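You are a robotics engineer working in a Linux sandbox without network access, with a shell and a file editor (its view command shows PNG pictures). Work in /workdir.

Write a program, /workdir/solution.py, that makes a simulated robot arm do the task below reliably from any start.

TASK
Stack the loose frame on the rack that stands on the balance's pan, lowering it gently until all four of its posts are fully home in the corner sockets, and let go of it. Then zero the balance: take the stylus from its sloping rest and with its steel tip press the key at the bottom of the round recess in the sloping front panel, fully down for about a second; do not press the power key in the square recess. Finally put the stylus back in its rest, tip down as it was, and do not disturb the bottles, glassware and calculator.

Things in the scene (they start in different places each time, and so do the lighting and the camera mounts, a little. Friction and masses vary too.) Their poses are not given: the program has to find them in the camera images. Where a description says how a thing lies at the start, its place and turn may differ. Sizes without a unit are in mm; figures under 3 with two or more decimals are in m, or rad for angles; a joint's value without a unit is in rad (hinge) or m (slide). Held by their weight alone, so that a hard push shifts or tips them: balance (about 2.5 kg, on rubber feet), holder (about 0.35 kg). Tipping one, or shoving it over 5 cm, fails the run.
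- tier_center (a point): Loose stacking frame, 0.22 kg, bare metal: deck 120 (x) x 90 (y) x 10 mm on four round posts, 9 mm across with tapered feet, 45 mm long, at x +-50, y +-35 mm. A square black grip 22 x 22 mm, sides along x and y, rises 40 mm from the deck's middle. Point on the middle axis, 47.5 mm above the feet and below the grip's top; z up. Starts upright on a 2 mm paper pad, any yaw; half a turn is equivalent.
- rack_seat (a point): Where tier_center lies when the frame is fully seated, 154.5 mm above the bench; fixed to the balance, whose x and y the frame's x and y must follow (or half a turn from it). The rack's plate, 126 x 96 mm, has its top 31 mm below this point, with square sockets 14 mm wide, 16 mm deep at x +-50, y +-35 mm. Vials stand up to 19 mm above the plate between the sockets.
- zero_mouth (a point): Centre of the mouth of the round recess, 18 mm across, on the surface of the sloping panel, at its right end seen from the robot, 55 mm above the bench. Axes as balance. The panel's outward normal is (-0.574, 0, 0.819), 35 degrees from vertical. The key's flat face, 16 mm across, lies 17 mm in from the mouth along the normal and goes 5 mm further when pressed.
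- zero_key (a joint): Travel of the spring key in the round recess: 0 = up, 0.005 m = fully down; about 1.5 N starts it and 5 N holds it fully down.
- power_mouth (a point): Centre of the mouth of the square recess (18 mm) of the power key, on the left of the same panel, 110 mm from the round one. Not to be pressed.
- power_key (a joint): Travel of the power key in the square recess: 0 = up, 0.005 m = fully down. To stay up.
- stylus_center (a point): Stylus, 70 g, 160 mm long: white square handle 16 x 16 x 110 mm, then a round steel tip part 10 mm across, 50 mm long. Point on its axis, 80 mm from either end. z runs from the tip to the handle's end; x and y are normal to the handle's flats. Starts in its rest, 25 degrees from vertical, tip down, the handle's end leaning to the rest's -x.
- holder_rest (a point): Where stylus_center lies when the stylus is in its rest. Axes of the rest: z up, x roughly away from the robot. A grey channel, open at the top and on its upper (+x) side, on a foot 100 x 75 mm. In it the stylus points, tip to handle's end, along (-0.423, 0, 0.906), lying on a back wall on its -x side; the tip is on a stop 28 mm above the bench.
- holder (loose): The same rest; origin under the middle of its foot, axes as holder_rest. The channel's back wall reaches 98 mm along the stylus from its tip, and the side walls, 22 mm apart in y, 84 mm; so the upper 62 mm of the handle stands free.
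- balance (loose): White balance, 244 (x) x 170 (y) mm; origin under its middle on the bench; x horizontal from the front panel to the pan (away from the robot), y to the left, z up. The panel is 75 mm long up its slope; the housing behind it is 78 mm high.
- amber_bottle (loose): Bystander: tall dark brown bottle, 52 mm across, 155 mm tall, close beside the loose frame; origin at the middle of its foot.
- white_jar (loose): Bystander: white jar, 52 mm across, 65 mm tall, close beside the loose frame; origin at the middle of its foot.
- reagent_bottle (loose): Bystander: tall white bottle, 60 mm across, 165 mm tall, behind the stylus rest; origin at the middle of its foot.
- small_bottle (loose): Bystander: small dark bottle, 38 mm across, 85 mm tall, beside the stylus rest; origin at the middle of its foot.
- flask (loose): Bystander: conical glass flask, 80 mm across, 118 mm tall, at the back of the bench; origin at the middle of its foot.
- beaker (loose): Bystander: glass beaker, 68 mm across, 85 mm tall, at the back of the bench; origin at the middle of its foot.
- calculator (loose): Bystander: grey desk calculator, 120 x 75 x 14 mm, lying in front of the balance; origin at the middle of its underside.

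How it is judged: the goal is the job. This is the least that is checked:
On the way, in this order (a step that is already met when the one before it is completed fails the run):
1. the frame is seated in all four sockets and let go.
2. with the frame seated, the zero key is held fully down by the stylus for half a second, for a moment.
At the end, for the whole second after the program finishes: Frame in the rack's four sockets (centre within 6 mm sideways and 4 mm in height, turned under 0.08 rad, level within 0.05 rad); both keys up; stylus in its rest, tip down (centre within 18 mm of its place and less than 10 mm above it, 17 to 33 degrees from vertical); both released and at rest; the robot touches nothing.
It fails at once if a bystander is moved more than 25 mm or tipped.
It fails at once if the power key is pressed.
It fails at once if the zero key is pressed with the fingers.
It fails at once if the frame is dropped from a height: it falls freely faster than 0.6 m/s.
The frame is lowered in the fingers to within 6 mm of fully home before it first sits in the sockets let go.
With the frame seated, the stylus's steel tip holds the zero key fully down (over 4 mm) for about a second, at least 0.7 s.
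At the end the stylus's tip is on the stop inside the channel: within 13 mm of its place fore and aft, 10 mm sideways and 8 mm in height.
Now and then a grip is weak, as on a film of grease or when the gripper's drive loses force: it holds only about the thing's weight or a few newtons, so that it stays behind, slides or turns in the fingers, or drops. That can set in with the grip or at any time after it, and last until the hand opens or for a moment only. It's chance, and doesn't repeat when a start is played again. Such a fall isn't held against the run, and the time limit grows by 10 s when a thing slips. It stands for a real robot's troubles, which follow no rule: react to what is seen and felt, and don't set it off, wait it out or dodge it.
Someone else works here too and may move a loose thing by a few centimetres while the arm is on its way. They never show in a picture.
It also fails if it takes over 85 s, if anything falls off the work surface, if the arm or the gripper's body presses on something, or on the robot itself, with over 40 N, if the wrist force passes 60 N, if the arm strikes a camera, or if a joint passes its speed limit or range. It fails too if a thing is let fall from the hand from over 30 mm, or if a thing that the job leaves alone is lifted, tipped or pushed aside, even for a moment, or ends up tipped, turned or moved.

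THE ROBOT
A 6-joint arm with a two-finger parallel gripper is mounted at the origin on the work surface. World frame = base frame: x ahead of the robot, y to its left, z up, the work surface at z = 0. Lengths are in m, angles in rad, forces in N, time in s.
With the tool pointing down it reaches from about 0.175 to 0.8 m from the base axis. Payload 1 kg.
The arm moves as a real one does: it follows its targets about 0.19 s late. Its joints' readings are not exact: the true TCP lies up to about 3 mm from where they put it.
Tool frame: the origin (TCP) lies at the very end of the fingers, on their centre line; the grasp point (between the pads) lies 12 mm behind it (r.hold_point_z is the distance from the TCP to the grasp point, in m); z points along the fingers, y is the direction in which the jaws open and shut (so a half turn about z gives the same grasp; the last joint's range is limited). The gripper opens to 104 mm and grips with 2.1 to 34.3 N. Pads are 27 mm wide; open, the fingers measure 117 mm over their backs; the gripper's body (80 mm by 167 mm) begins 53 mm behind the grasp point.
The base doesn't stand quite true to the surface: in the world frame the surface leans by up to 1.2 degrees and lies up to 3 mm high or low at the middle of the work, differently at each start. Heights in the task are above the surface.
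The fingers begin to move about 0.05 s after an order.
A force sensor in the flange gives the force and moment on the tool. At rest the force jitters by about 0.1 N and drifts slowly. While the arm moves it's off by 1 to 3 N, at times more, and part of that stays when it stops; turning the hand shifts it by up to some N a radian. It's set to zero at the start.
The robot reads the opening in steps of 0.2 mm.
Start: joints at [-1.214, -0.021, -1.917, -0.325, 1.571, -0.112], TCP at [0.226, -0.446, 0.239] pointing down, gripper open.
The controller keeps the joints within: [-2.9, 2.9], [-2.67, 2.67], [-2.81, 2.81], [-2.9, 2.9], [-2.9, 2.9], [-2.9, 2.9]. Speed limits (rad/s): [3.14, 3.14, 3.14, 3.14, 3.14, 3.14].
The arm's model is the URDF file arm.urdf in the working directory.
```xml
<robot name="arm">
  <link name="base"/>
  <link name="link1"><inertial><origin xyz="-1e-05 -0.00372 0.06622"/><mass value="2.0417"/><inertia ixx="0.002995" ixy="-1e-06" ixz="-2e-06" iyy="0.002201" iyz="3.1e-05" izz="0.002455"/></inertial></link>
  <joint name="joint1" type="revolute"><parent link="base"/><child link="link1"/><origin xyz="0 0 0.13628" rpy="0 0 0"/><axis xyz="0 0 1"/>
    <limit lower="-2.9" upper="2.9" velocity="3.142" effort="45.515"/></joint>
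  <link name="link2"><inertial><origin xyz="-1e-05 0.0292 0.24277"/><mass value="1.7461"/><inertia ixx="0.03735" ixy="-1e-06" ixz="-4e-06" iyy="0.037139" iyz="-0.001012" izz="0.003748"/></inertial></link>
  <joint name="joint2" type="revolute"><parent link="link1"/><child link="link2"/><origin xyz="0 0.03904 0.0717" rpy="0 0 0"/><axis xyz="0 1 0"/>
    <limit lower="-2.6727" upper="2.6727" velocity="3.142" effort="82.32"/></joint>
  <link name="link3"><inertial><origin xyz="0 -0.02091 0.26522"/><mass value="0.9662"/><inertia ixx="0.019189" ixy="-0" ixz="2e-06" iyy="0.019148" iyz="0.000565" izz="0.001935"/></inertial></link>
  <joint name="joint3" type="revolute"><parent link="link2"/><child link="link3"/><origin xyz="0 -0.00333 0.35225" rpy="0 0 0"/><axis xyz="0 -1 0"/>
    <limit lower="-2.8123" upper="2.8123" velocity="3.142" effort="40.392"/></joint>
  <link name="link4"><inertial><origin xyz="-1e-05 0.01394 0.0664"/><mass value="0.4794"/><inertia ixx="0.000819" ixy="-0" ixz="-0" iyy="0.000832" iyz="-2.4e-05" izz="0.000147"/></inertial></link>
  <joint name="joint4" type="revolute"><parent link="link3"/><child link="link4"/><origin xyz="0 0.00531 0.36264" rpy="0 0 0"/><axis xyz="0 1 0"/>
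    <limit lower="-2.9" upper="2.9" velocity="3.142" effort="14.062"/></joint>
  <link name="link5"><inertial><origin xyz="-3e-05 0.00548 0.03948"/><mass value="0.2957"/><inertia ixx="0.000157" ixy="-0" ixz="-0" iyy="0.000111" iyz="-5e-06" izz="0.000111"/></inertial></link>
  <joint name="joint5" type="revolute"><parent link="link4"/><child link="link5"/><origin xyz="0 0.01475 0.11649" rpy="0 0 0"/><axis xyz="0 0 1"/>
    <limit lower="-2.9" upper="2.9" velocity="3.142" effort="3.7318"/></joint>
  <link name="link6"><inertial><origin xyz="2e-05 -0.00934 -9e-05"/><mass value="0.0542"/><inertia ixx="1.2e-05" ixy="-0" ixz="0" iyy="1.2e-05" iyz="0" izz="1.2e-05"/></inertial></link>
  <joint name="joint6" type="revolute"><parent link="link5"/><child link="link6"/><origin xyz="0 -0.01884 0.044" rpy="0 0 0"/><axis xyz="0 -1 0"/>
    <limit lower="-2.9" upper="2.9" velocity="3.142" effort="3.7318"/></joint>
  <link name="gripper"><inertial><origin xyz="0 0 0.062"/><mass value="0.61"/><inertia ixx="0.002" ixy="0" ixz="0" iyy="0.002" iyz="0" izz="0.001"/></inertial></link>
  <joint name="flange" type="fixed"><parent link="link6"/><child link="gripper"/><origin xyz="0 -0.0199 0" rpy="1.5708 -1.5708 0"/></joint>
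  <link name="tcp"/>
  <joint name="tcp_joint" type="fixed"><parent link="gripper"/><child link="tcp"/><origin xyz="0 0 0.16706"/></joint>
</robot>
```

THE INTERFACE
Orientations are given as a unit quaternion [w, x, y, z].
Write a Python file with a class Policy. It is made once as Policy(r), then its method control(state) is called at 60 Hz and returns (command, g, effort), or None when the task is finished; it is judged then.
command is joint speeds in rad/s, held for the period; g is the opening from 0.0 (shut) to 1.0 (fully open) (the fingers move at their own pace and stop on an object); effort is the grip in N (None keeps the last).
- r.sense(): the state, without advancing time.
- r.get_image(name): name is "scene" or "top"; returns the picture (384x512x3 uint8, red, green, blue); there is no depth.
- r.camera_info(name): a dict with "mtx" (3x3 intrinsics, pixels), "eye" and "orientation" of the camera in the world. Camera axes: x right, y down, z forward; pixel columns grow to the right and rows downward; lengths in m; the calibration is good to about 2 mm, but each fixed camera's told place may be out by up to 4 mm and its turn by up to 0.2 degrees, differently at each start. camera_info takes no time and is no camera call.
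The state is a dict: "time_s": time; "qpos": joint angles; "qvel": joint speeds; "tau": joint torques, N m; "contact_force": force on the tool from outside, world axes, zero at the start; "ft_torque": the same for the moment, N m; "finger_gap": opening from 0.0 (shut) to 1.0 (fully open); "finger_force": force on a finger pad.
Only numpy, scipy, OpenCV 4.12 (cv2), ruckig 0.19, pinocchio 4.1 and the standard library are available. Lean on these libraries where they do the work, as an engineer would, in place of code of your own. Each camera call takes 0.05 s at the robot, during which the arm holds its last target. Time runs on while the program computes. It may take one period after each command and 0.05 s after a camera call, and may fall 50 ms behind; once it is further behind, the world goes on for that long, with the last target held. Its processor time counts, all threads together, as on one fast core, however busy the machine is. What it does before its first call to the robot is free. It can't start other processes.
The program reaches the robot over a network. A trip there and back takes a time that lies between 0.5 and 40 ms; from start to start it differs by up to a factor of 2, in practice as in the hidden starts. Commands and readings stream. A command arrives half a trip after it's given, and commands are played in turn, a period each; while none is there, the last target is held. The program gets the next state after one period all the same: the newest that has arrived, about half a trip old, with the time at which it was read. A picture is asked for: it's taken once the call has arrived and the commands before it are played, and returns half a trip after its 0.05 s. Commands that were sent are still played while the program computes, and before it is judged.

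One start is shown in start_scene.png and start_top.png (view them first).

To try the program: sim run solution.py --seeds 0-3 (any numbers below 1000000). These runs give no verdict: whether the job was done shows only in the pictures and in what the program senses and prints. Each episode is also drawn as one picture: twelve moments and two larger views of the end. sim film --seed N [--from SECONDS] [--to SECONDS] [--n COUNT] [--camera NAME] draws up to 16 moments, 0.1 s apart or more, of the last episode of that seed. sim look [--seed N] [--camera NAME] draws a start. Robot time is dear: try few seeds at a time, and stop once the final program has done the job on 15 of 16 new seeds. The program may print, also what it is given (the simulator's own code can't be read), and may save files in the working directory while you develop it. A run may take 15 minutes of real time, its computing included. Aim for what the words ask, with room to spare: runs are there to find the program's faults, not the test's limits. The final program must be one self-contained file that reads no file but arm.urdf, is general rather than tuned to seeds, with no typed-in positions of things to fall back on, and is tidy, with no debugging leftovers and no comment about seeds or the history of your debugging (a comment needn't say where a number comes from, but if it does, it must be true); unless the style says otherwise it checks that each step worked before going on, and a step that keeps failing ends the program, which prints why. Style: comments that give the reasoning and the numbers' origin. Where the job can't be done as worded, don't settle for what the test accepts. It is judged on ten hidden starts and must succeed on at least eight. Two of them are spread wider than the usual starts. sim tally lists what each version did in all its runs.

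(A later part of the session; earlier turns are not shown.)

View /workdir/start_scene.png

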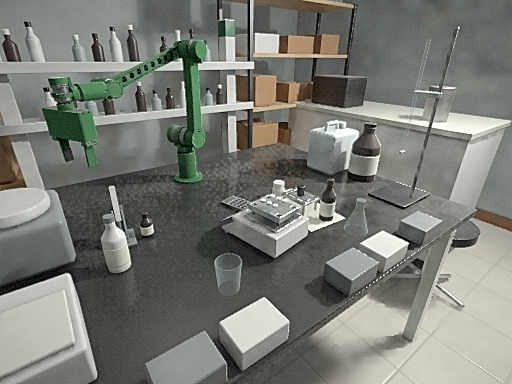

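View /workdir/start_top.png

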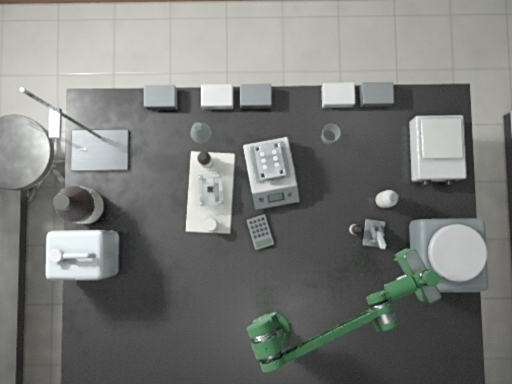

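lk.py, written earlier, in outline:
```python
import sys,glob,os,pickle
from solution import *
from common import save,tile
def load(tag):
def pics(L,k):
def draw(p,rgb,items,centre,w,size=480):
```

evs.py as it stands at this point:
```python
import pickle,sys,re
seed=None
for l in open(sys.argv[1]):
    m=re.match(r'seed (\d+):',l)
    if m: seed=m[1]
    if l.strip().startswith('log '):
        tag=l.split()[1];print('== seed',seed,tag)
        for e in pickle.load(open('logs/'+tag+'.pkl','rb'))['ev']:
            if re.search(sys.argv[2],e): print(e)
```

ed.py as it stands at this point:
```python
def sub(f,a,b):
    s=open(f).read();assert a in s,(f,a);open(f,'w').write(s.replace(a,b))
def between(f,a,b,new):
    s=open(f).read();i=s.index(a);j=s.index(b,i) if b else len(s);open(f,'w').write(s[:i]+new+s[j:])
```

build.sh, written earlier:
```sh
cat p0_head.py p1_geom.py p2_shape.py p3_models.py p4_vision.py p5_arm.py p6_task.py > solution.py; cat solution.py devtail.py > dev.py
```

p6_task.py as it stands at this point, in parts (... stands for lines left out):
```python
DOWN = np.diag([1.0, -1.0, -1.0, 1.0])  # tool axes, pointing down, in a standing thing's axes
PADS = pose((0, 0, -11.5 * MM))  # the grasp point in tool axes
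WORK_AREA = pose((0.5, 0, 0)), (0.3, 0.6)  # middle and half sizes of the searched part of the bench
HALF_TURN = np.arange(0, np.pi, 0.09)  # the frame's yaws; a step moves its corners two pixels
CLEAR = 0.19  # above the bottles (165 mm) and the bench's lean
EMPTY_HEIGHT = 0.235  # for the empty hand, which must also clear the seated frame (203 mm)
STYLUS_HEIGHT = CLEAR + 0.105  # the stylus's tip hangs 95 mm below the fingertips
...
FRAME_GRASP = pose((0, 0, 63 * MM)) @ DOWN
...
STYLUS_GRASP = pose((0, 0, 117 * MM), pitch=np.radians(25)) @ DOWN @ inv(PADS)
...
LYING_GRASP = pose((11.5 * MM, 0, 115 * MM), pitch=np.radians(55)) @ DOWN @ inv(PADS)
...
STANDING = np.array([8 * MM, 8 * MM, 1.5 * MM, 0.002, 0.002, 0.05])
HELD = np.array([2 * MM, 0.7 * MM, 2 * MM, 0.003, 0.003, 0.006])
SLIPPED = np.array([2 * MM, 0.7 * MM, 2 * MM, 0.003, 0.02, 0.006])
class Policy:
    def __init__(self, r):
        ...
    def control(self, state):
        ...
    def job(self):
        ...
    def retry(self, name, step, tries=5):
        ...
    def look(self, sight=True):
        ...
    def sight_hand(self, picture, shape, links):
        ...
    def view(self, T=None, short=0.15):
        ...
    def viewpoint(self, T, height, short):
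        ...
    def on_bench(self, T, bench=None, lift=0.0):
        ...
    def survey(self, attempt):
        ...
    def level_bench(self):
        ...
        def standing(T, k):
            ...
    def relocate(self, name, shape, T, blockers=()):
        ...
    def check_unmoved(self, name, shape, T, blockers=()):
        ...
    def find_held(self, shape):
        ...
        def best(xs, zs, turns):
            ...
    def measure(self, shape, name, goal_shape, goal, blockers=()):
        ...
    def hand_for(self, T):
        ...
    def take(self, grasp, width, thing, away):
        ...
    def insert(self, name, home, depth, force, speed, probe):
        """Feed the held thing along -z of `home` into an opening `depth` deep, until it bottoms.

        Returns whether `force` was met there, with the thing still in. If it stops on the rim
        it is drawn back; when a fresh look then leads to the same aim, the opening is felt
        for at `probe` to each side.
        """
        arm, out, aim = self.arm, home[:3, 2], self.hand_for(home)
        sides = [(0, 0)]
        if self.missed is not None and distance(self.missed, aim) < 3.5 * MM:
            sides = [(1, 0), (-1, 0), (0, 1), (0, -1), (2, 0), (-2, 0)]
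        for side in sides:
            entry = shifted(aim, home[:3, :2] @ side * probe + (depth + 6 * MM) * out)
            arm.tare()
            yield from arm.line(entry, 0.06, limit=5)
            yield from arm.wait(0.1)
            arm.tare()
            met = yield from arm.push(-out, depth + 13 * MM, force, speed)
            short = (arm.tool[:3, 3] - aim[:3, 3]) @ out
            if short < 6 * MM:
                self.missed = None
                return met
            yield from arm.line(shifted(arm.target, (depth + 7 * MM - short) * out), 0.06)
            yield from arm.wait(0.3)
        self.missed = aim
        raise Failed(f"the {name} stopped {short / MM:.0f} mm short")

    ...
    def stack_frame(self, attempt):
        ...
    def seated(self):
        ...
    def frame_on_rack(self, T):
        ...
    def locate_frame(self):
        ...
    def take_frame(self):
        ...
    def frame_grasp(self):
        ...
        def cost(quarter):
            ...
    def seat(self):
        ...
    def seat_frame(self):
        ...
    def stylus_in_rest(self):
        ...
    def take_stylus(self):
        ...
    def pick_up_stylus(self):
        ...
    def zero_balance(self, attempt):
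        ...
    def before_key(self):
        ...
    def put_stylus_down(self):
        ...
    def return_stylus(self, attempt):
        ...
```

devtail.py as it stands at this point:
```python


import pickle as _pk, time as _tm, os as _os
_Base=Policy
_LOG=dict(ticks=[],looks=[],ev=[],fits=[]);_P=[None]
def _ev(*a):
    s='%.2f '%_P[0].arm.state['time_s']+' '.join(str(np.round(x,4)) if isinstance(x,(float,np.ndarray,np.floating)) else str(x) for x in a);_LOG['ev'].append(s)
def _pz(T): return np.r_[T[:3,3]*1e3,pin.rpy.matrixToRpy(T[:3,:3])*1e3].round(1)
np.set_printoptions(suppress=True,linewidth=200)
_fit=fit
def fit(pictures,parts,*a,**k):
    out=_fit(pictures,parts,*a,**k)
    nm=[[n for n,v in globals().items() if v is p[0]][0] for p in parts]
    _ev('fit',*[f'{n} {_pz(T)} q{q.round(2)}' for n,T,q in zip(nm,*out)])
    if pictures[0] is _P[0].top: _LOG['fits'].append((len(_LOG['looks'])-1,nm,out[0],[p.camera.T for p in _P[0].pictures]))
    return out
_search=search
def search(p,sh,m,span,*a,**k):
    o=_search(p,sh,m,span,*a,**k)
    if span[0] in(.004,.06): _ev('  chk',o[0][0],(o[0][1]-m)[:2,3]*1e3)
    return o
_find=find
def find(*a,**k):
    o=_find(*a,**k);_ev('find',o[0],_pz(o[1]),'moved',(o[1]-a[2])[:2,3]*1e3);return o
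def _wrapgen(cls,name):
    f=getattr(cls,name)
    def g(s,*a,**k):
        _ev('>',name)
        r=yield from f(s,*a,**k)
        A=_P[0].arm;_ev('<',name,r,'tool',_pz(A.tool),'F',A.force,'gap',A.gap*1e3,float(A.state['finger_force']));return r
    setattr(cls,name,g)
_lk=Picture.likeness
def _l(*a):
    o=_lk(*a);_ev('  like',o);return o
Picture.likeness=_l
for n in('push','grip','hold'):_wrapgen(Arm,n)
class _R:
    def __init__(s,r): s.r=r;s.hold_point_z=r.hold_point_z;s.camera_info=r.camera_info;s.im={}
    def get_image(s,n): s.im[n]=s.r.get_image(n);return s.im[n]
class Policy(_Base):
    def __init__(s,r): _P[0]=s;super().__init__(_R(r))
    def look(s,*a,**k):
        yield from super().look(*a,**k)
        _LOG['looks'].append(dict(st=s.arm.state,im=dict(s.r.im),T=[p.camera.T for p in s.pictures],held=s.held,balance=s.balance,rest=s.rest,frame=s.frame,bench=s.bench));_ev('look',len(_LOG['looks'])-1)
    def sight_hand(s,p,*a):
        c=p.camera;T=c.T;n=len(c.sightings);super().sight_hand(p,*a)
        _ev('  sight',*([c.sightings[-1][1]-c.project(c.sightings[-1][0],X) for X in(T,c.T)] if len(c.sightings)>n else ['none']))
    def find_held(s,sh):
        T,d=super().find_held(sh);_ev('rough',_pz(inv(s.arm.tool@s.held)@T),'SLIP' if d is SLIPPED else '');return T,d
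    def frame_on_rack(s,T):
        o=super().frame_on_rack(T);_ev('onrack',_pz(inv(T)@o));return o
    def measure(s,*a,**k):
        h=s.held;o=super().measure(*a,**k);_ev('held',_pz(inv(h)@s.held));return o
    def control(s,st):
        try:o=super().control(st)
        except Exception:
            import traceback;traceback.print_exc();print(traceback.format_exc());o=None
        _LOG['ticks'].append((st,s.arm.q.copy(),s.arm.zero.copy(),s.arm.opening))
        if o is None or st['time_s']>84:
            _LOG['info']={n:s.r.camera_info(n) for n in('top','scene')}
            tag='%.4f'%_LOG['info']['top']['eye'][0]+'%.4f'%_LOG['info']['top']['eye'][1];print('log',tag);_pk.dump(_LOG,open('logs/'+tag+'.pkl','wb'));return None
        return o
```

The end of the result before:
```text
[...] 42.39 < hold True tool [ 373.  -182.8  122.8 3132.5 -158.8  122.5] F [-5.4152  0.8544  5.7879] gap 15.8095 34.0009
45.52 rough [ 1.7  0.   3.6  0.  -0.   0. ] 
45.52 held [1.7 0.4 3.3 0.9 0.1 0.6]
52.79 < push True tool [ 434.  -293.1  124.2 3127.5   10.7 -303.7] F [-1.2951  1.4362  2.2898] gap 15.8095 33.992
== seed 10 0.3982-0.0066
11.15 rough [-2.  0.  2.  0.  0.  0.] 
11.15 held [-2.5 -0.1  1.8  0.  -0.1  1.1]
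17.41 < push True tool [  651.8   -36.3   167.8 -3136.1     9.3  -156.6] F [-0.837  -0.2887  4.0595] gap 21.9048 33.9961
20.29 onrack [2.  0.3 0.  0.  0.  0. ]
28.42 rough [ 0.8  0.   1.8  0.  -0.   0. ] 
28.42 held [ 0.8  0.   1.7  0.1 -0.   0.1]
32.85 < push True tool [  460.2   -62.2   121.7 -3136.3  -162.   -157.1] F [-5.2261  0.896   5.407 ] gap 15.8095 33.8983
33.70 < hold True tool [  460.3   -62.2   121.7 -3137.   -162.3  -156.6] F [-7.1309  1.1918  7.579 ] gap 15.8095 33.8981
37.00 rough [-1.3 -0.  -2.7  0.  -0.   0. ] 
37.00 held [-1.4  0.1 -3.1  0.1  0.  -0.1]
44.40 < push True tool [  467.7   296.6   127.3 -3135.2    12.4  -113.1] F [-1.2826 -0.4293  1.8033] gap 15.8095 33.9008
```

```bash
cd /workdir; cp out.txt out0.txt; sim run dev.py --seeds 11-22 > out.txt; grep -v drawn out.txt; cat > dips.py <<'E'
import pickle,sys,re,numpy as np
for fn in sys.argv[1:]:
  for l in open(fn):
    m=re.match(r'seed (\d+):',l)
    if m: seed=m[1]
    if l.strip().startswith('log '):
        L=pickle.load(open('logs/'+l.split()[1]+'.pkl','rb'));o=[];last=None
        for st,q,z,op in L['ticks']:
            k=(round(st['finger_force']/3),op==0)
            if k!=last and op==0: o.append('%.1f:%.0f'%(st['time_s'],st['finger_force']))
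            if k!=last and op>0 and last and last[1]: o.append('%.1f open |'%st['time_s'])
            last=k
        print(seed,' '.join(o))
E
python3 dips.py out0.txt out.txt
```

```text
seed 11: ran (48.47 s, 1.88 s of it while the program computed)
  peaks (forces smoothed over 0.04 s; joint_speed as a share of its limit): {'wrist_N': 10.94, 'joint_speed': 0.41}
  printed:
    Done: frame seated, balance zeroed, stylus in its rest.
    log 0.32900.0207
seed 12: ran (49.35 s, 1.84 s of it while the program computed)
  peaks (forces smoothed over 0.04 s; joint_speed as a share of its limit): {'wrist_N': 8.45, 'joint_speed': 0.54}
  printed:
    Done: frame seated, balance zeroed, stylus in its rest.
    log 0.33160.0408
seed 13: ran (54.93 s, 2.2 s of it while the program computed)
  peaks (forces smoothed over 0.04 s; joint_speed as a share of its limit): {'wrist_N': 10.38, 'joint_speed': 0.43}; upsets: ['balance was moved 32 mm at 11.3 s']
  printed:
    12.7 s, stacking the frame: the balance seems to have been moved
    Done: frame seated, balance zeroed, stylus in its rest.
    log 0.39200.0025
seed 14: ran (48.75 s, 1.88 s of it while the program computed)
  peaks (forces smoothed over 0.04 s; joint_speed as a share of its limit): {'wrist_N': 9.85, 'joint_speed': 0.57}
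  printed:
    Done: frame seated, balance zeroed, stylus in its rest.
    log 0.34970.0283
seed 15: ran (49.8 s, 1.82 s of it while the program computed)
  peaks (forces smoothed over 0.04 s; joint_speed as a share of its limit): {'wrist_N': 10.88, 'joint_speed': 0.44}
  printed:
    Done: frame seated, balance zeroed, stylus in its rest.
    log 0.3352-0.0084
seed 16: ran (55.54 s, 2.08 s of it while the program computed)
  peaks (forces smoothed over 0.04 s; joint_speed as a share of its limit): {'wrist_N': 8.16, 'joint_speed': 0.48}; upsets: ['balance was moved 20 mm at 13.2 s']
  printed:
    7.1 s: the grip is weak; setting the thing down to take it again
    14.5 s, stacking the frame: the balance seems to have been moved
    Done: frame seated, balance zeroed, stylus in its rest.
    log 0.35390.0093
seed 17: ran (49.71 s, 1.77 s of it while the program computed)
  peaks (forces smoothed over 0.04 s; joint_speed as a share of its limit): {'wrist_N': 11.05, 'joint_speed': 0.56}
  printed:
    7.5 s: the grip is weak; setting the thing down to take it again
    Done: frame seated, balance zeroed, stylus in its rest.
    log 0.3665-0.0022
seed 18: ran (58.66 s, 2.17 s of it while the program computed)
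  peaks (forces smoothed over 0.04 s; joint_speed as a share of its limit): {'wrist_N': 9.73, 'joint_speed': 0.46}; upsets: ['balance was moved 35 mm at 15.1 s']
  printed:
    7.9 s: the grip is weak; setting the thing down to take it again
    17.5 s, stacking the frame: the frame stopped 16 mm short
    Done: frame seated, balance zeroed, stylus in its rest.
    log 0.3243-0.0070
seed 19: ran (49.26 s, 1.87 s of it while the program computed)
  peaks (forces smoothed over 0.04 s; joint_speed as a share of its limit): {'wrist_N': 11.95, 'joint_speed': 0.44}
  printed:
    7.7 s: the grip is weak; setting the thing down to take it again
    Done: frame seated, balance zeroed, stylus in its rest.
    log 0.3468-0.0116
seed 20: ran (52.77 s, 2.08 s of it while the program computed)
  peaks (forces smoothed over 0.04 s; joint_speed as a share of its limit): {'wrist_N': 9.5, 'joint_speed': 0.5}; upsets: ['balance was moved 26 mm at 11.6 s']
  printed:
    12.9 s, stacking the frame: the balance seems to have been moved
    Done: frame seated, balance zeroed, stylus in its rest.
    log 0.34550.0568
seed 21: ran (48.81 s, 1.74 s of it while the program computed)
  peaks (forces smoothed over 0.04 s; joint_speed as a share of its limit): {'wrist_N': 9.77, 'joint_speed': 0.69}
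  printed:
    Done: frame seated, balance zeroed, stylus in its rest.
    log 0.40100.0493
seed 22: ran (49.39 s, 1.86 s of it while the program computed)
  peaks (forces smoothed over 0.04 s; joint_speed as a share of its limit): {'wrist_N': 8.43, 'joint_speed': 0.41}
  printed:
    Done: frame seated, balance zeroed, stylus in its rest.
    log 0.35670.0155
12 run
3 6.6:0 6.9:34 22.0 open | 28.0:0 28.3:34 49.2 open |
4 6.4:0 6.7:3 6.7:34 17.2 open | 23.2:0 23.5:34 44.2 open |
5 7.2:0 7.5:3 7.5:34 17.8 open | 23.9:0 24.2:34 25.2:19 25.2:11 25.2:6 25.2:4 25.3:34 44.6 open |
6 7.3:0 7.6:34 7.8:22 7.8:18 7.8:16 8.1 open | 8.3:0 8.5:4 8.5:34 19.2 open | 25.2:0 25.4:34 45.2 open |
7 6.4:0 6.7:34 6.8:29 6.9:24 6.9:21 7.2 open | 7.3:0 7.5:3 7.5:34 17.9 open | 24.1:0 24.4:34 44.9 open |
8 7.5:0 7.8:34 8.0:31 8.0:27 8.0:25 8.3 open | 8.5:0 8.6:5 8.7:34 26.8 open | 32.8:0 33.0:34 53.4 open |
9 7.5:0 7.8:2 7.8:0 7.8:34 26.6 open | 32.5:0 32.8:34 53.0 open |
10 6.3:0 6.6:34 6.8:25 6.8:16 6.8:13 6.9:10 7.2 open | 7.3:0 7.5:2 7.5:34 17.7 open | 23.8:0 24.1:34 44.6 open |
11 7.5:0 7.7:35 7.8:34 17.9 open | 23.7:0 24.0:34 44.5 open |
12 6.5:0 6.8:34 17.2 open | 23.9:0 24.2:34 45.3 open |
13 6.4:0 6.7:2 6.7:34 22.2 open | 28.4:0 28.7:34 50.7 open |
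14 7.2:0 7.5:3 7.5:33 17.8 open | 24.3:0 24.5:34 44.8 open |
15 7.4:0 7.6:3 7.7:1 7.7:34 18.0 open | 24.1:0 24.4:34 45.7 open |
16 6.3:0 6.6:3 6.6:34 7.1:29 7.1:24 7.1:22 7.9 open | 8.1:0 8.3:3 8.3:34 23.7 open | 30.3:0 30.6:34 34.1:25 34.1:14 34.1:9 34.2:7 34.2:34 51.6 open |
17 7.0:0 7.2:2 7.2:34 7.5:19 7.5:11 7.5:9 7.5:7 7.8 open | 8.0:0 8.2:6 8.2:34 18.8 open | 25.2:0 25.5:34 45.7 open |
18 7.5:0 7.8:34 7.9:25 8.0:14 8.0:8 8.0:6 8.0:4 8.3 open | 8.5:0 8.6:3 8.6:34 27.1 open | 33.8:0 34.0:34 54.7 open |
19 7.2:0 7.5:34 7.7:25 7.7:15 7.7:11 7.7:10 8.0 open | 8.2:0 8.4:6 8.4:34 18.4 open | 24.8:0 25.0:34 45.2 open |
20 7.0:0 7.3:34 21.9 open | 27.9:0 28.2:34 48.5 open |
21 7.1:0 7.3:34 17.8 open | 23.9:0 24.2:34 44.7 open |
22 7.3:0 7.6:34 17.8 open | 24.2:0 24.5:34 45.4 open |
```

```bash
cd /workdir; cat > audit.py <<'E'
from lk import *
import re
dif=[];ends=[]
for fn in sys.argv[1:]:
  for l in open(fn):
    m=re.match(r'seed (\d+):',l)
    if m: seed=m[1]
    if l.strip().startswith('log '):
        L=pickle.load(open('logs/'+l.split()[1]+'.pkl','rb'));a,b=(L['looks'][k]['im']['top'][90:290,120:420].astype(float).mean(2) for k in(0,-1))
        im=np.dstack([a,b,b]);cv2.putText(im,seed,(3,15),0,.5,(255,255,0));dif.append(cv2.resize(im,None,fx=1.25,fy=1.25))
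        lk=L['looks'][-1];P=pics(L,-1)
        for T,z,w in((lk['balance'],.14,26),(lk['rest'],.09,30)): ends.append(draw(P[1],lk['im']['scene'],[],apply(T,[0,0,z]),w,190)*1.2)
        ev=[e.split() for e in L['ev']];th=[float(e[0]) for e in ev if e[1:3]==['>','hold']]
        if th:
            out=(lk['balance']@ZERO_MOUTH)[:3,2];tk=[(st['time_s'],A.forward(st['qpos'])[:3,3]@-out,(st['contact_force']-z)@out) for st,q,z,o in L['ticks'] if th[-1]-1<st['time_s']<th[-1]+2];tk=np.array(tk)
            bot=np.median(tk[(tk[:,0]>th[-1]+.2)&(tk[:,0]<th[-1]+.8),1]);i=(tk[:,1]>bot-1e-3)&(tk[:,2]>4.3);touch=tk[np.argmax(np.convolve(tk[:,2],np.ones(3)/3,'same')>1.3),1]
            zs=[A.forward(st['qpos'])[2,3] for st,*_ in L['ticks']]
            print(seed,'key down %.2f s'%(i.sum()/60),'travel %.1f'%((bot-touch)*1e3),'F %.1f'%tk[i,2].mean(),'minq3 %.2f'%min(q[2] for _,q,_,_ in L['ticks']))
save('a.png',tile(dif,5));save('b.png',tile(ends,10))
E
python3 audit.py out0.txt out.txt; python3 evs.py out.txt 'rough|held|onrack' | awk '{printf "%s%s",($1=="=="?"\n":""),($2=="rough"?($NF=="SLIP"?" SLIP":""):($1=="=="?$3:" "$2" "$3" "$4" "$5" "$6))}'
```

View /workdir/a.png

View /workdir/b.png

```text
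3 key down 1.22 s travel 4.9 F 9.5 minq3 -2.61
4 key down 1.23 s travel 4.9 F 9.3 minq3 -2.46
5 key down 1.13 s travel 5.0 F 10.1 minq3 -2.46
6 key down 1.23 s travel 4.9 F 9.2 minq3 -2.43
7 key down 1.20 s travel 5.0 F 9.3 minq3 -2.32
8 key down 1.08 s travel 5.0 F 11.0 minq3 -2.49
9 key down 1.22 s travel 5.0 F 7.4 minq3 -2.45
10 key down 1.23 s travel 4.5 F 9.5 minq3 -2.36
11 key down 1.17 s travel 4.9 F 10.3 minq3 -2.53
12 key down 1.20 s travel 4.9 F 8.1 minq3 -2.31
13 key down 1.17 s travel 5.0 F 9.7 minq3 -2.30
14 key down 1.13 s travel 4.9 F 9.2 minq3 -2.35
15 key down 1.25 s travel 5.0 F 10.0 minq3 -2.39
16 key down 1.23 s travel 5.1 F 7.8 minq3 -2.41
17 key down 1.18 s travel 5.0 F 10.2 minq3 -2.38
18 key down 1.27 s travel 5.0 F 9.1 minq3 -2.33
19 key down 1.18 s travel 5.0 F 10.8 minq3 -2.58
20 key down 1.28 s travel 5.0 F 9.0 minq3 -2.32
21 key down 1.23 s travel 5.0 F 9.2 minq3 -2.53
22 key down 1.27 s travel 4.9 F 8.2 minq3 -2.35

11 held [ 1.3 0.3 3.4 onrack [-2. -0.4 0. 0. held [-0.9 0.1 -0. 0.2 held [2.4 0.1 2. 0.3
12 held [ 0.5 -0.1 -1.3 onrack [-0.3 2. 0. 0. held [-4.2 -0.3 -0.1 -0.4 held [-2.5 -0.2 -0.8 -0.2
13 held [-0.1 -0.1 -1.2 -0.2 held [-0. -0. 1.6 -0.2 onrack [ 2.2 -1.8 2. held [ 1. -0.1 1.3 held [ 1. 0. -0.4
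14 held [-3.4 0.1 -1.3 0. onrack [ 2. -0.3 -0. held [-2.3 0.1 -0.9 0.2 held [ 2.1 0.4 4.1
15 held [-0.4 0.3 0.7 0.3 onrack [-0.4 1.9 -2. -0. held [ 2.9 -0.1 0.8 held [0.6 0.1 3.7 0.4
16 held [ 2.5 0.1 -0.2 held [ 0.9 -0. 0.5 onrack [-2.1 1.9 -2. 0. held [-7. 0.1 -2.6 -0. held [-0.1 0.1 -0.1 0.
17 held [ 0.2 0.1 2.9 onrack [ 2.1 -1.9 2. held [2.1 0.1 0.6 0.3 held [ 0.6 0. 3.3
18 held [ 0.6 0. -2. held [-0.9 -0.1 0.7 0.1 onrack [-0.4 2. -0. -0. held [ 1.6 -0.2 -1. held [ 1. 0.4 5.6
19 held [-1.4 -0.1 3.6 0. onrack [0. 0. 0. 0. held [ 0.2 -0.1 -0.2 held [ 2.8 0.4 4.7
20 held [ 5.8 -0.1 2.6 held [-0.7 -0. -0.8 0.1 onrack [ 2. 2. -2. held [1.6 0. 0.6 0.2 held [-2.1 0.3 2.4 0.3
21 held [ 0.1 -2.4 1.5 onrack [ 2.3 -1.6 2. held [ 0.2 0.1 -0.8 held [-3. 0.3 0.9 0.4
22 held [ 2.7 -0.1 1.5 onrack [ 0. 0. -2. held [-1.1 0.1 0.5 0.1 held [ 2.4 0.3 3.9
```

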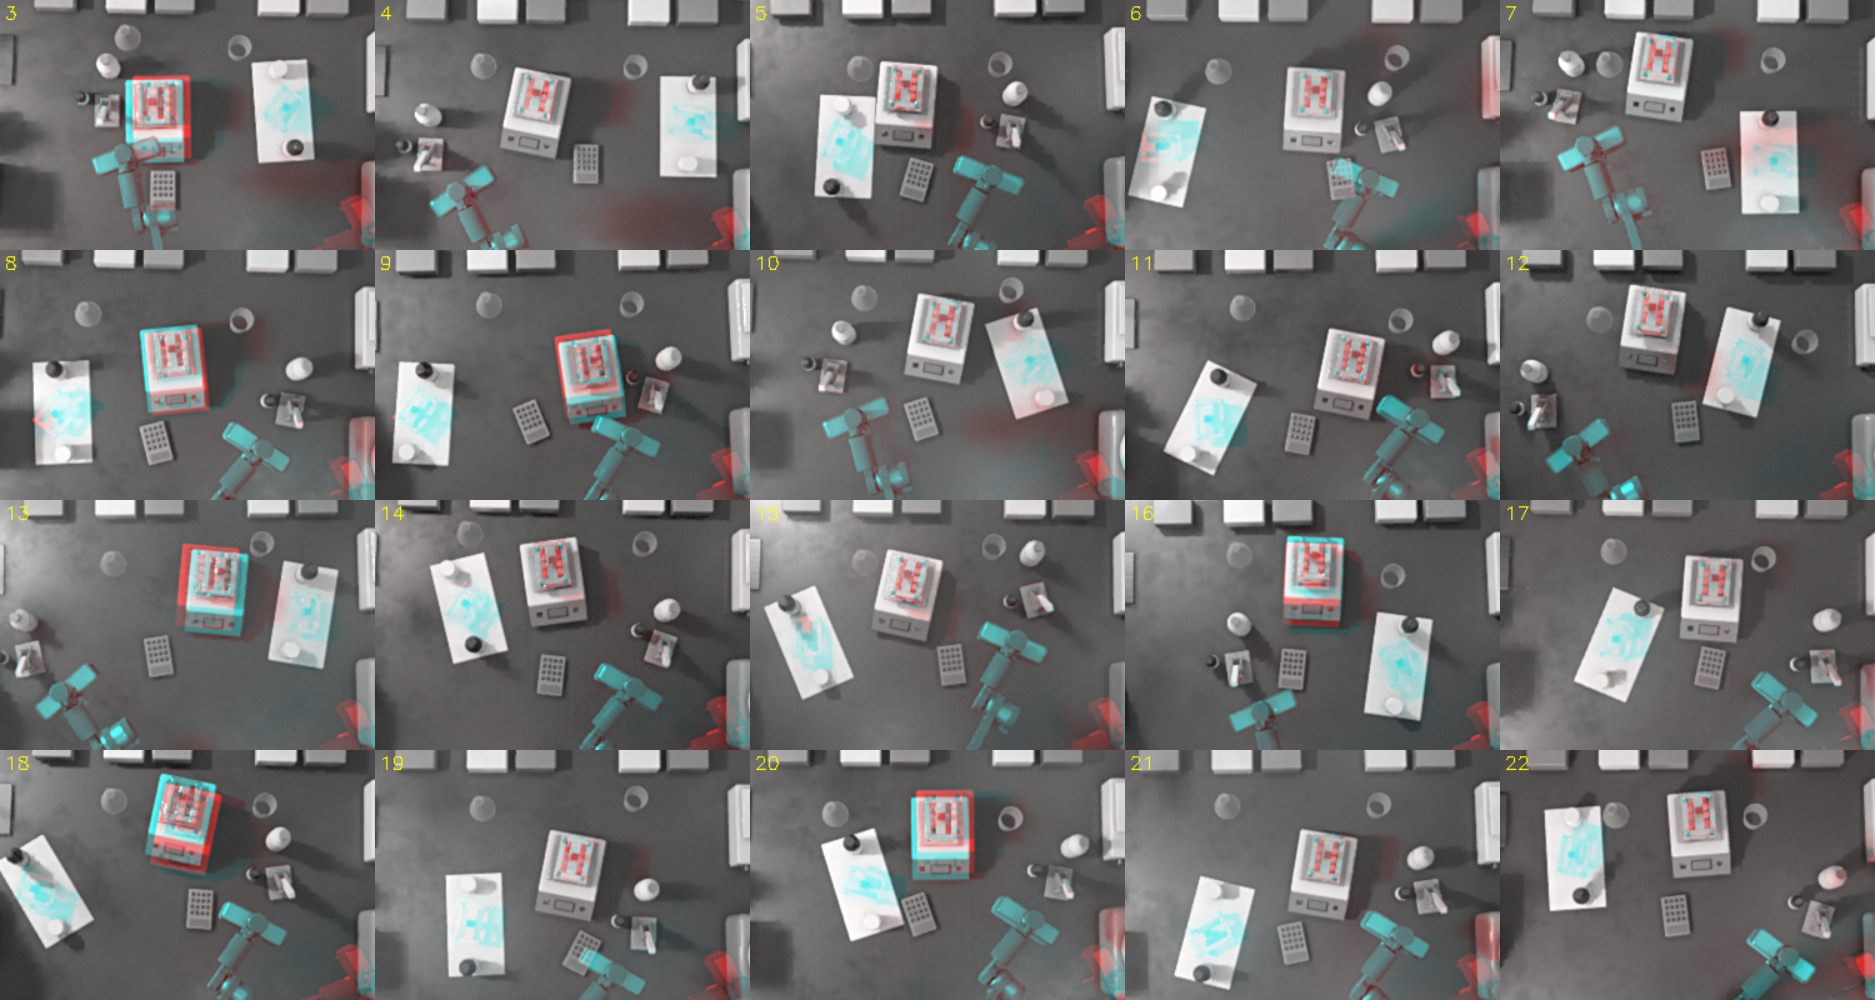

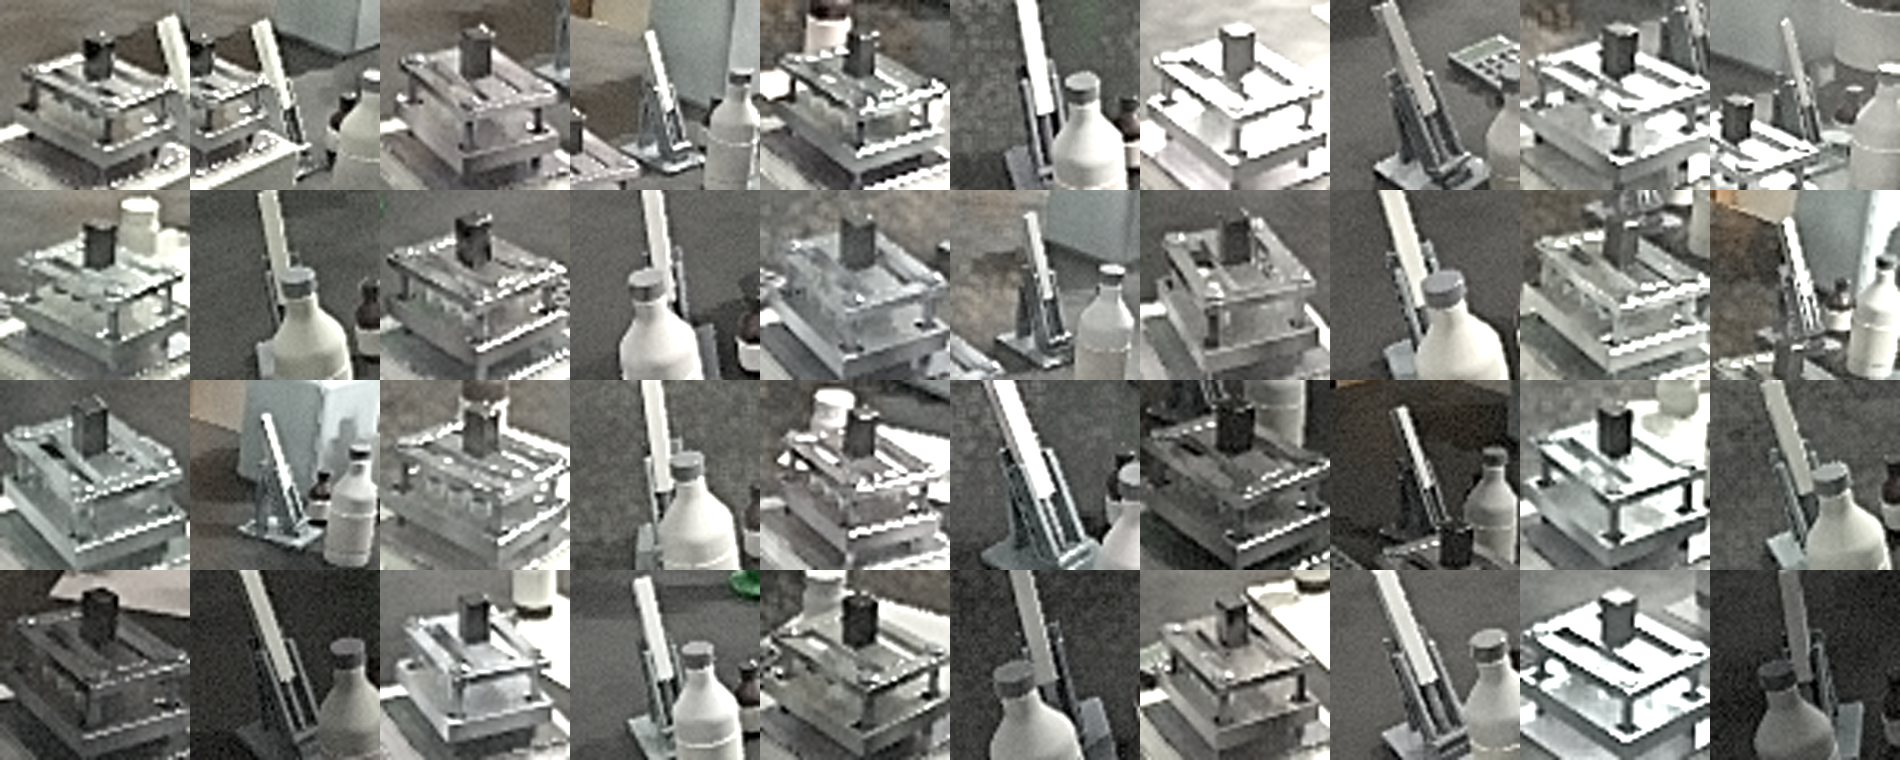

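```bash
cd /workdir; python3 - <<'E'
from ed import *
f='p6_task.py'
sub(f,"met = yield from arm.push(-out, depth + 13 * MM, force, speed)","met = yield from arm.push(-out, 1.4 * depth + 6 * MM, force, speed)")
sub(f,"if short < 6 * MM:","if short < 0.4 * depth:")
sub('devtail.py',"        _LOG['ticks'].append","        if o is not None: o=_inject(s,st,o)\n        _LOG['ticks'].append")
sub('devtail.py',"class _R:","def _inject(s,st,o): return o\nclass _R:")
sub('devtail.py',"    def find_held","""    def insert(s,name,home,*a):
        aim=s.hand_for(home);r=yield from super().insert(name,home,*a);_ev('short',name,float((s.arm.tool-aim)[:3,3]@home[:3,2]*1e3));return r
    def find_held""")
E
sh build.sh
cat > mkinj.py <<'E'
src=open('dev.py').read()
T='''
_S=dict(t0=None,done=False)
def _inject(s,st,o):
    v,g,e=o;t=st['time_s'];a=s.arm
    if _S['done']: return o
    if _S['t0'] is None and a.width and abs(a.width-%f)<1e-3 and a.tool[2,3]>%f: _S['t0']=t+%f
    if _S['t0'] is None or t<_S['t0']: return o
    dur=%f
    if t>_S['t0']+dur or g>0: _S['done']=True;return o
    return v,%s,%s
'''
for n,a in dict(A=(.022,.24,.7,.2,'.28','e'),B=(.016,.27,1.0,.25,'.22','e'),C=(.016,.27,.5,99,'g','2.1'),D=(.022,.24,.5,99,'g','2.1'),F=(.016,.27,.5,.05,'.165','2.1')).items():
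    open('inj%s.py'%n,'w').write(src+T%a)
open('injE.py','w').write(src+'''
_m=Policy.measure
def _mm(s,sh,*a,**k):
    g=_m(s,sh,*a,**k);return g@pose((0,.006 if a[0]=='balance' else .005,0))
Policy.measure=_mm
''')
E
python3 mkinj.py; for n in A B C D E F; do echo "#### $n"; sim run inj$n.py --seeds 14-15 > o$n.txt; grep -v drawn o$n.txt; python3 evs.py o$n.txt 'rough|short|onrack' ; mkdir -p l$n; for t in $(grep -o 'log .*' o$n.txt | cut -c5-); do cp logs/$t.pkl l$n/; done; done
```

```text
#### A
seed 14: ran (36.54 s, 1.69 s of it while the program computed)
  peaks (forces smoothed over 0.04 s; joint_speed as a share of its limit): {'wrist_N': 5.92, 'joint_speed': 0.61}
  printed:
    10.1 s, stacking the frame: it slipped out of the fingers
    18.2 s, stacking the frame: the hand met something on its way
    23.9 s, stacking the frame: the hand met something on its way
    29.5 s, stacking the frame: the hand met something on its way
    35.2 s, stacking the frame: the hand met something on its way
    Stopped: stacking the frame failed 5 times, the last time because the hand met something on its way
    log 0.34970.0283
seed 15: ran (62.47 s, 2.3 s of it while the program computed)
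  peaks (forces smoothed over 0.04 s; joint_speed as a share of its limit): {'wrist_N': 11.21, 'joint_speed': 0.69}
  printed:
    10.4 s, stacking the frame: it slipped out of the fingers
    Done: frame seated, balance zeroed, stylus in its rest.
    log 0.3352-0.0084
2 run
== seed 14 0.34970.0283
== seed 15 0.3352-0.0084
23.77 rough [ 0.  0. -3.  0.  0.  0.] 
30.11 short frame 1.1408
33.16 onrack [-2.3  1.5 -2.   0.   0.   0. ]
41.58 rough [2.2 0.  0.1 0.  0.  0. ] 
46.02 short stylus's tip 1.605
50.69 rough [2.1 0.  4.5 0.  0.  0. ] 
58.08 short stylus 5.706
#### B
seed 14: ran (47.57 s, 2.67 s of it while the program computed)
  peaks (forces smoothed over 0.04 s; joint_speed as a share of its limit): {'wrist_N': 3.8, 'joint_speed': 0.57}
  printed:
    27.4 s, zeroing the balance: it slipped out of the fingers
    32.2 s, zeroing the balance: the pose at [ 0.335 -0.06   0.06 ] is out of reach
    36.8 s, zeroing the balance: the pose at [ 0.335 -0.06   0.06 ] is out of reach
    41.5 s, zeroing the balance: the pose at [ 0.335 -0.06   0.06 ] is out of reach
    46.2 s, zeroing the balance: the pose at [ 0.335 -0.06   0.06 ] is out of reach
    Stopped: zeroing the balance failed 5 times, the last time because the pose at [ 0.335 -0.06   0.06 ] is out of reach
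    log 0.34970.0283
seed 15: ran (44.19 s, 2.57 s of it while the program computed)
  peaks (forces smoothed over 0.04 s; joint_speed as a share of its limit): {'wrist_N': 3.76, 'joint_speed': 0.44}
  printed:
    7.8 s: the grip is weak; setting the thing down to take it again
    28.4 s, zeroing the balance: it slipped out of the fingers
    32.2 s, zeroing the balance: the pose at [0.304 0.061 0.235] is out of reach
    35.6 s, zeroing the balance: the pose at [0.304 0.061 0.235] is out of reach
    39.1 s, zeroing the balance: the pose at [0.304 0.06  0.235] is out of reach
    42.5 s, zeroing the balance: the pose at [0.304 0.06  0.235] is out of reach
    Stopped: zeroing the balance failed 5 times, the last time because the pose at [0.304 0.06  0.235] is out of reach
    log 0.3352-0.0084
2 run
== seed 14 0.34970.0283
10.92 rough [-5. -0. -1.  0.  0.  0.] 
17.48 short frame 0.1366
20.77 onrack [ 2.  -0.3 -0.   0.   0.   0. ]
== seed 15 0.3352-0.0084
12.25 rough [ 1. -0.  1.  0.  0.  0.] 
18.57 short frame 1.3431
21.60 onrack [-0.4  1.9 -2.  -0.  -0.   0. ]
#### C
seed 14: ran (69.74 s, 1.98 s of it while the program computed)
  peaks (forces smoothed over 0.04 s; joint_speed as a share of its limit): {'wrist_N': 9.3, 'joint_speed': 0.58}
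  printed:
    24.4 s: the grip is weak; setting the thing down to take it again
    29.2 s, zeroing the balance: the stylus is held too badly to press with
    Done: frame seated, balance zeroed, stylus in its rest.
    log 0.34970.0283
seed 15: ran (76.14 s, 2.27 s of it while the program computed)
  peaks (forces smoothed over 0.04 s; joint_speed as a share of its limit): {'wrist_N': 12.71, 'joint_speed': 0.45}
  printed:
    28.9 s, zeroing the balance: the stylus is held too badly to press with
    54.0 s, zeroing the balance: the stylus's tip stopped 22 mm short
    Done: frame seated, balance zeroed, stylus in its rest.
    log 0.3352-0.0084
2 run
== seed 14 0.34970.0283
10.84 rough [-4. -0. -1.  0.  0.  0.] 
17.21 short frame 0.1018
20.49 onrack [ 2.  -0.3  2.   0.   0.   0. ]
29.18 rough [-3.6  0.  -0.5  0.   0.   0. ] 
31.73 rough [ 0.4  0.   3.1 -0.   0.   0. ] 
39.03 short stylus 2.1829
49.38 rough [-1.8  0.   0.8  0.   0.   0. ] 
54.11 short stylus's tip 0.4573
58.34 rough [0.3 0.  5.4 0.  0.  0. ] 
65.57 short stylus 4.7396
== seed 15 0.3352-0.0084
11.39 rough [-0.  0.  1.  0.  0.  0.] 
17.68 short frame 1.4345
20.51 onrack [2.  0.4 0.  0.  0.  0. ]
28.93 rough [-1.2 -0.  -5.   0.  -0.   0. ] 
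32.02 rough [-0.5 -0.   3.6  0.   0.   0. ] 
39.64 short stylus 1.9346
50.86 rough [-8.5  0.  -1.6  0.  -0.   0. ] 
55.19 rough [-0.4  0.  -0.9 -0.  -0.   0. ] 
59.73 short stylus's tip 0.7139
64.39 rough [-1.9 -0.   5.3  0.   0.   0. ] 
71.79 short stylus 3.2335
#### D
seed 14: ran (48.72 s, 1.74 s of it while the program computed)
  peaks (forces smoothed over 0.04 s; joint_speed as a share of its limit): {'wrist_N': 9.28, 'joint_speed': 0.58}
  printed:
    Done: frame seated, balance zeroed, stylus in its rest.
    log 0.34970.0283
seed 15: ran (50.08 s, 1.72 s of it while the program computed)
  peaks (forces smoothed over 0.04 s; joint_speed as a share of its limit): {'wrist_N': 10.2, 'joint_speed': 0.44}
  printed:
    Done: frame seated, balance zeroed, stylus in its rest.
    log 0.3352-0.0084
2 run
== seed 14 0.34970.0283
10.92 rough [-5. -0. -1.  0.  0.  0.] 
17.33 short frame 0.1203
20.57 onrack [ 2.  -0.3 -0.   0.  -0.   0. ]
28.25 rough [-3.6  0.  -0.5 -0.   0.   0. ] 
32.94 short stylus's tip -0.1544
37.17 rough [1.2 0.  5.  0.  0.  0. ] 
44.52 short stylus 3.5688
== seed 15 0.3352-0.0084
11.37 rough [ 0. -0.  1.  0.  0.  0.] 
17.64 short frame 1.4075
20.69 onrack [-0.4  1.9 -2.  -0.   0.   0. ]
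29.11 rough [1.3 0.  0.5 0.  0.  0. ] 
33.62 short stylus's tip 1.5642
38.28 rough [2.1 0.  4.5 0.  0.  0. ] 
45.74 short stylus 5.1738
#### E
seed 14: ran (85.42 s, 2.54 s of it while the program computed)
  peaks (forces smoothed over 0.04 s; joint_speed as a share of its limit): {'wrist_N': 3.8, 'joint_speed': 0.58}
  printed:
    16.0 s, stacking the frame: the frame stopped 16 mm short
    36.4 s, stacking the frame: the frame stopped 16 mm short
    56.8 s, stacking the frame: the frame stopped 16 mm short
    77.7 s, stacking the frame: the frame stopped 16 mm short
    log 0.34970.0283
seed 15: ran (85.43 s, 2.41 s of it while the program computed)
  peaks (forces smoothed over 0.04 s; joint_speed as a share of its limit): {'wrist_N': 17.15, 'joint_speed': 0.44}
  printed:
    16.5 s, stacking the frame: the frame stopped 17 mm short
    47.2 s, zeroing the balance: the stylus's tip stopped 22 mm short
    62.6 s, zeroing the balance: the stylus's tip stopped 21 mm short
    78.0 s, zeroing the balance: the stylus's tip stopped 21 mm short
    log 0.3352-0.0084
2 run
== seed 14 0.34970.0283
10.88 rough [-5.  0. -1.  0.  0.  0.] 
18.62 rough [ 0.  0. -1.  0.  0.  0.] 
39.09 rough [-0.  0.  0.  0. -0.  0.] 
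59.50 rough [-1. -0. -0.  0.  0.  0.] 
80.38 rough [-1. -0. -0.  0.  0.  0.] 
== seed 15 0.3352-0.0084
11.26 rough [0. 0. 1. 0. 0. 0.] 
19.24 rough [ 1. -0. -0. -0.  0.  0.] 
32.64 short frame 1.3373
35.72 onrack [-2.7  3.5 -2.1 -0.  -0.   0. ]
44.12 rough [-7.6  0.  -2.   0.   0.   0. ] 
48.45 rough [-0.8  0.  -1.8  0.   0.   0. ] 
63.81 rough [-1.3  0.  -0.5 -0.   0.   0. ] 
79.17 rough [-1.3 -0.  -0.5  0.   0.   0. ] 
#### F
seed 14: ran (52.08 s, 1.93 s of it while the program computed)
  peaks (forces smoothed over 0.04 s; joint_speed as a share of its limit): {'wrist_N': 8.95, 'joint_speed': 0.57}
  printed:
    31.0 s, zeroing the balance: the stylus's tip stopped 22 mm short
    Done: frame seated, balance zeroed, stylus in its rest.
    log 0.34970.0283
seed 15: ran (49.12 s, 1.73 s of it while the program computed)
  peaks (forces smoothed over 0.04 s; joint_speed as a share of its limit): {'wrist_N': 7.51, 'joint_speed': 0.44}
  printed:
    Done: frame seated, balance zeroed, stylus in its rest.
    log 0.3352-0.0084
2 run
== seed 14 0.34970.0283
10.90 rough [-5.  0. -1.  0.  0.  0.] 
17.35 short frame 0.0795
20.35 onrack [-1.7  2.3 -2.   0.   0.   0. ]
28.04 rough [-12.9  -0.  -26.1  -0.  -90.    0. ] SLIP
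32.18 rough [-17.7  -0.   -1.2  -0.  150.    0.1] SLIP
36.92 short stylus's tip -1.3806
40.98 rough [-3.2 -0.   0.2  0.   0.   0. ] 
48.03 short stylus -0.6425
== seed 15 0.3352-0.0084
11.31 rough [-0. -0.  1.  0.  0.  0.] 
17.61 short frame 1.2232
20.61 onrack [ 0. -0. -2. -0.  0.  0.]
29.03 rough [-13.5  -0.  -29.   -0.   -0.    0. ] SLIP
33.24 short stylus's tip 0.4149
37.66 rough [-0.6 -0.   5.8  0.   0.   0. ] 
44.88 short stylus 3.8882
```

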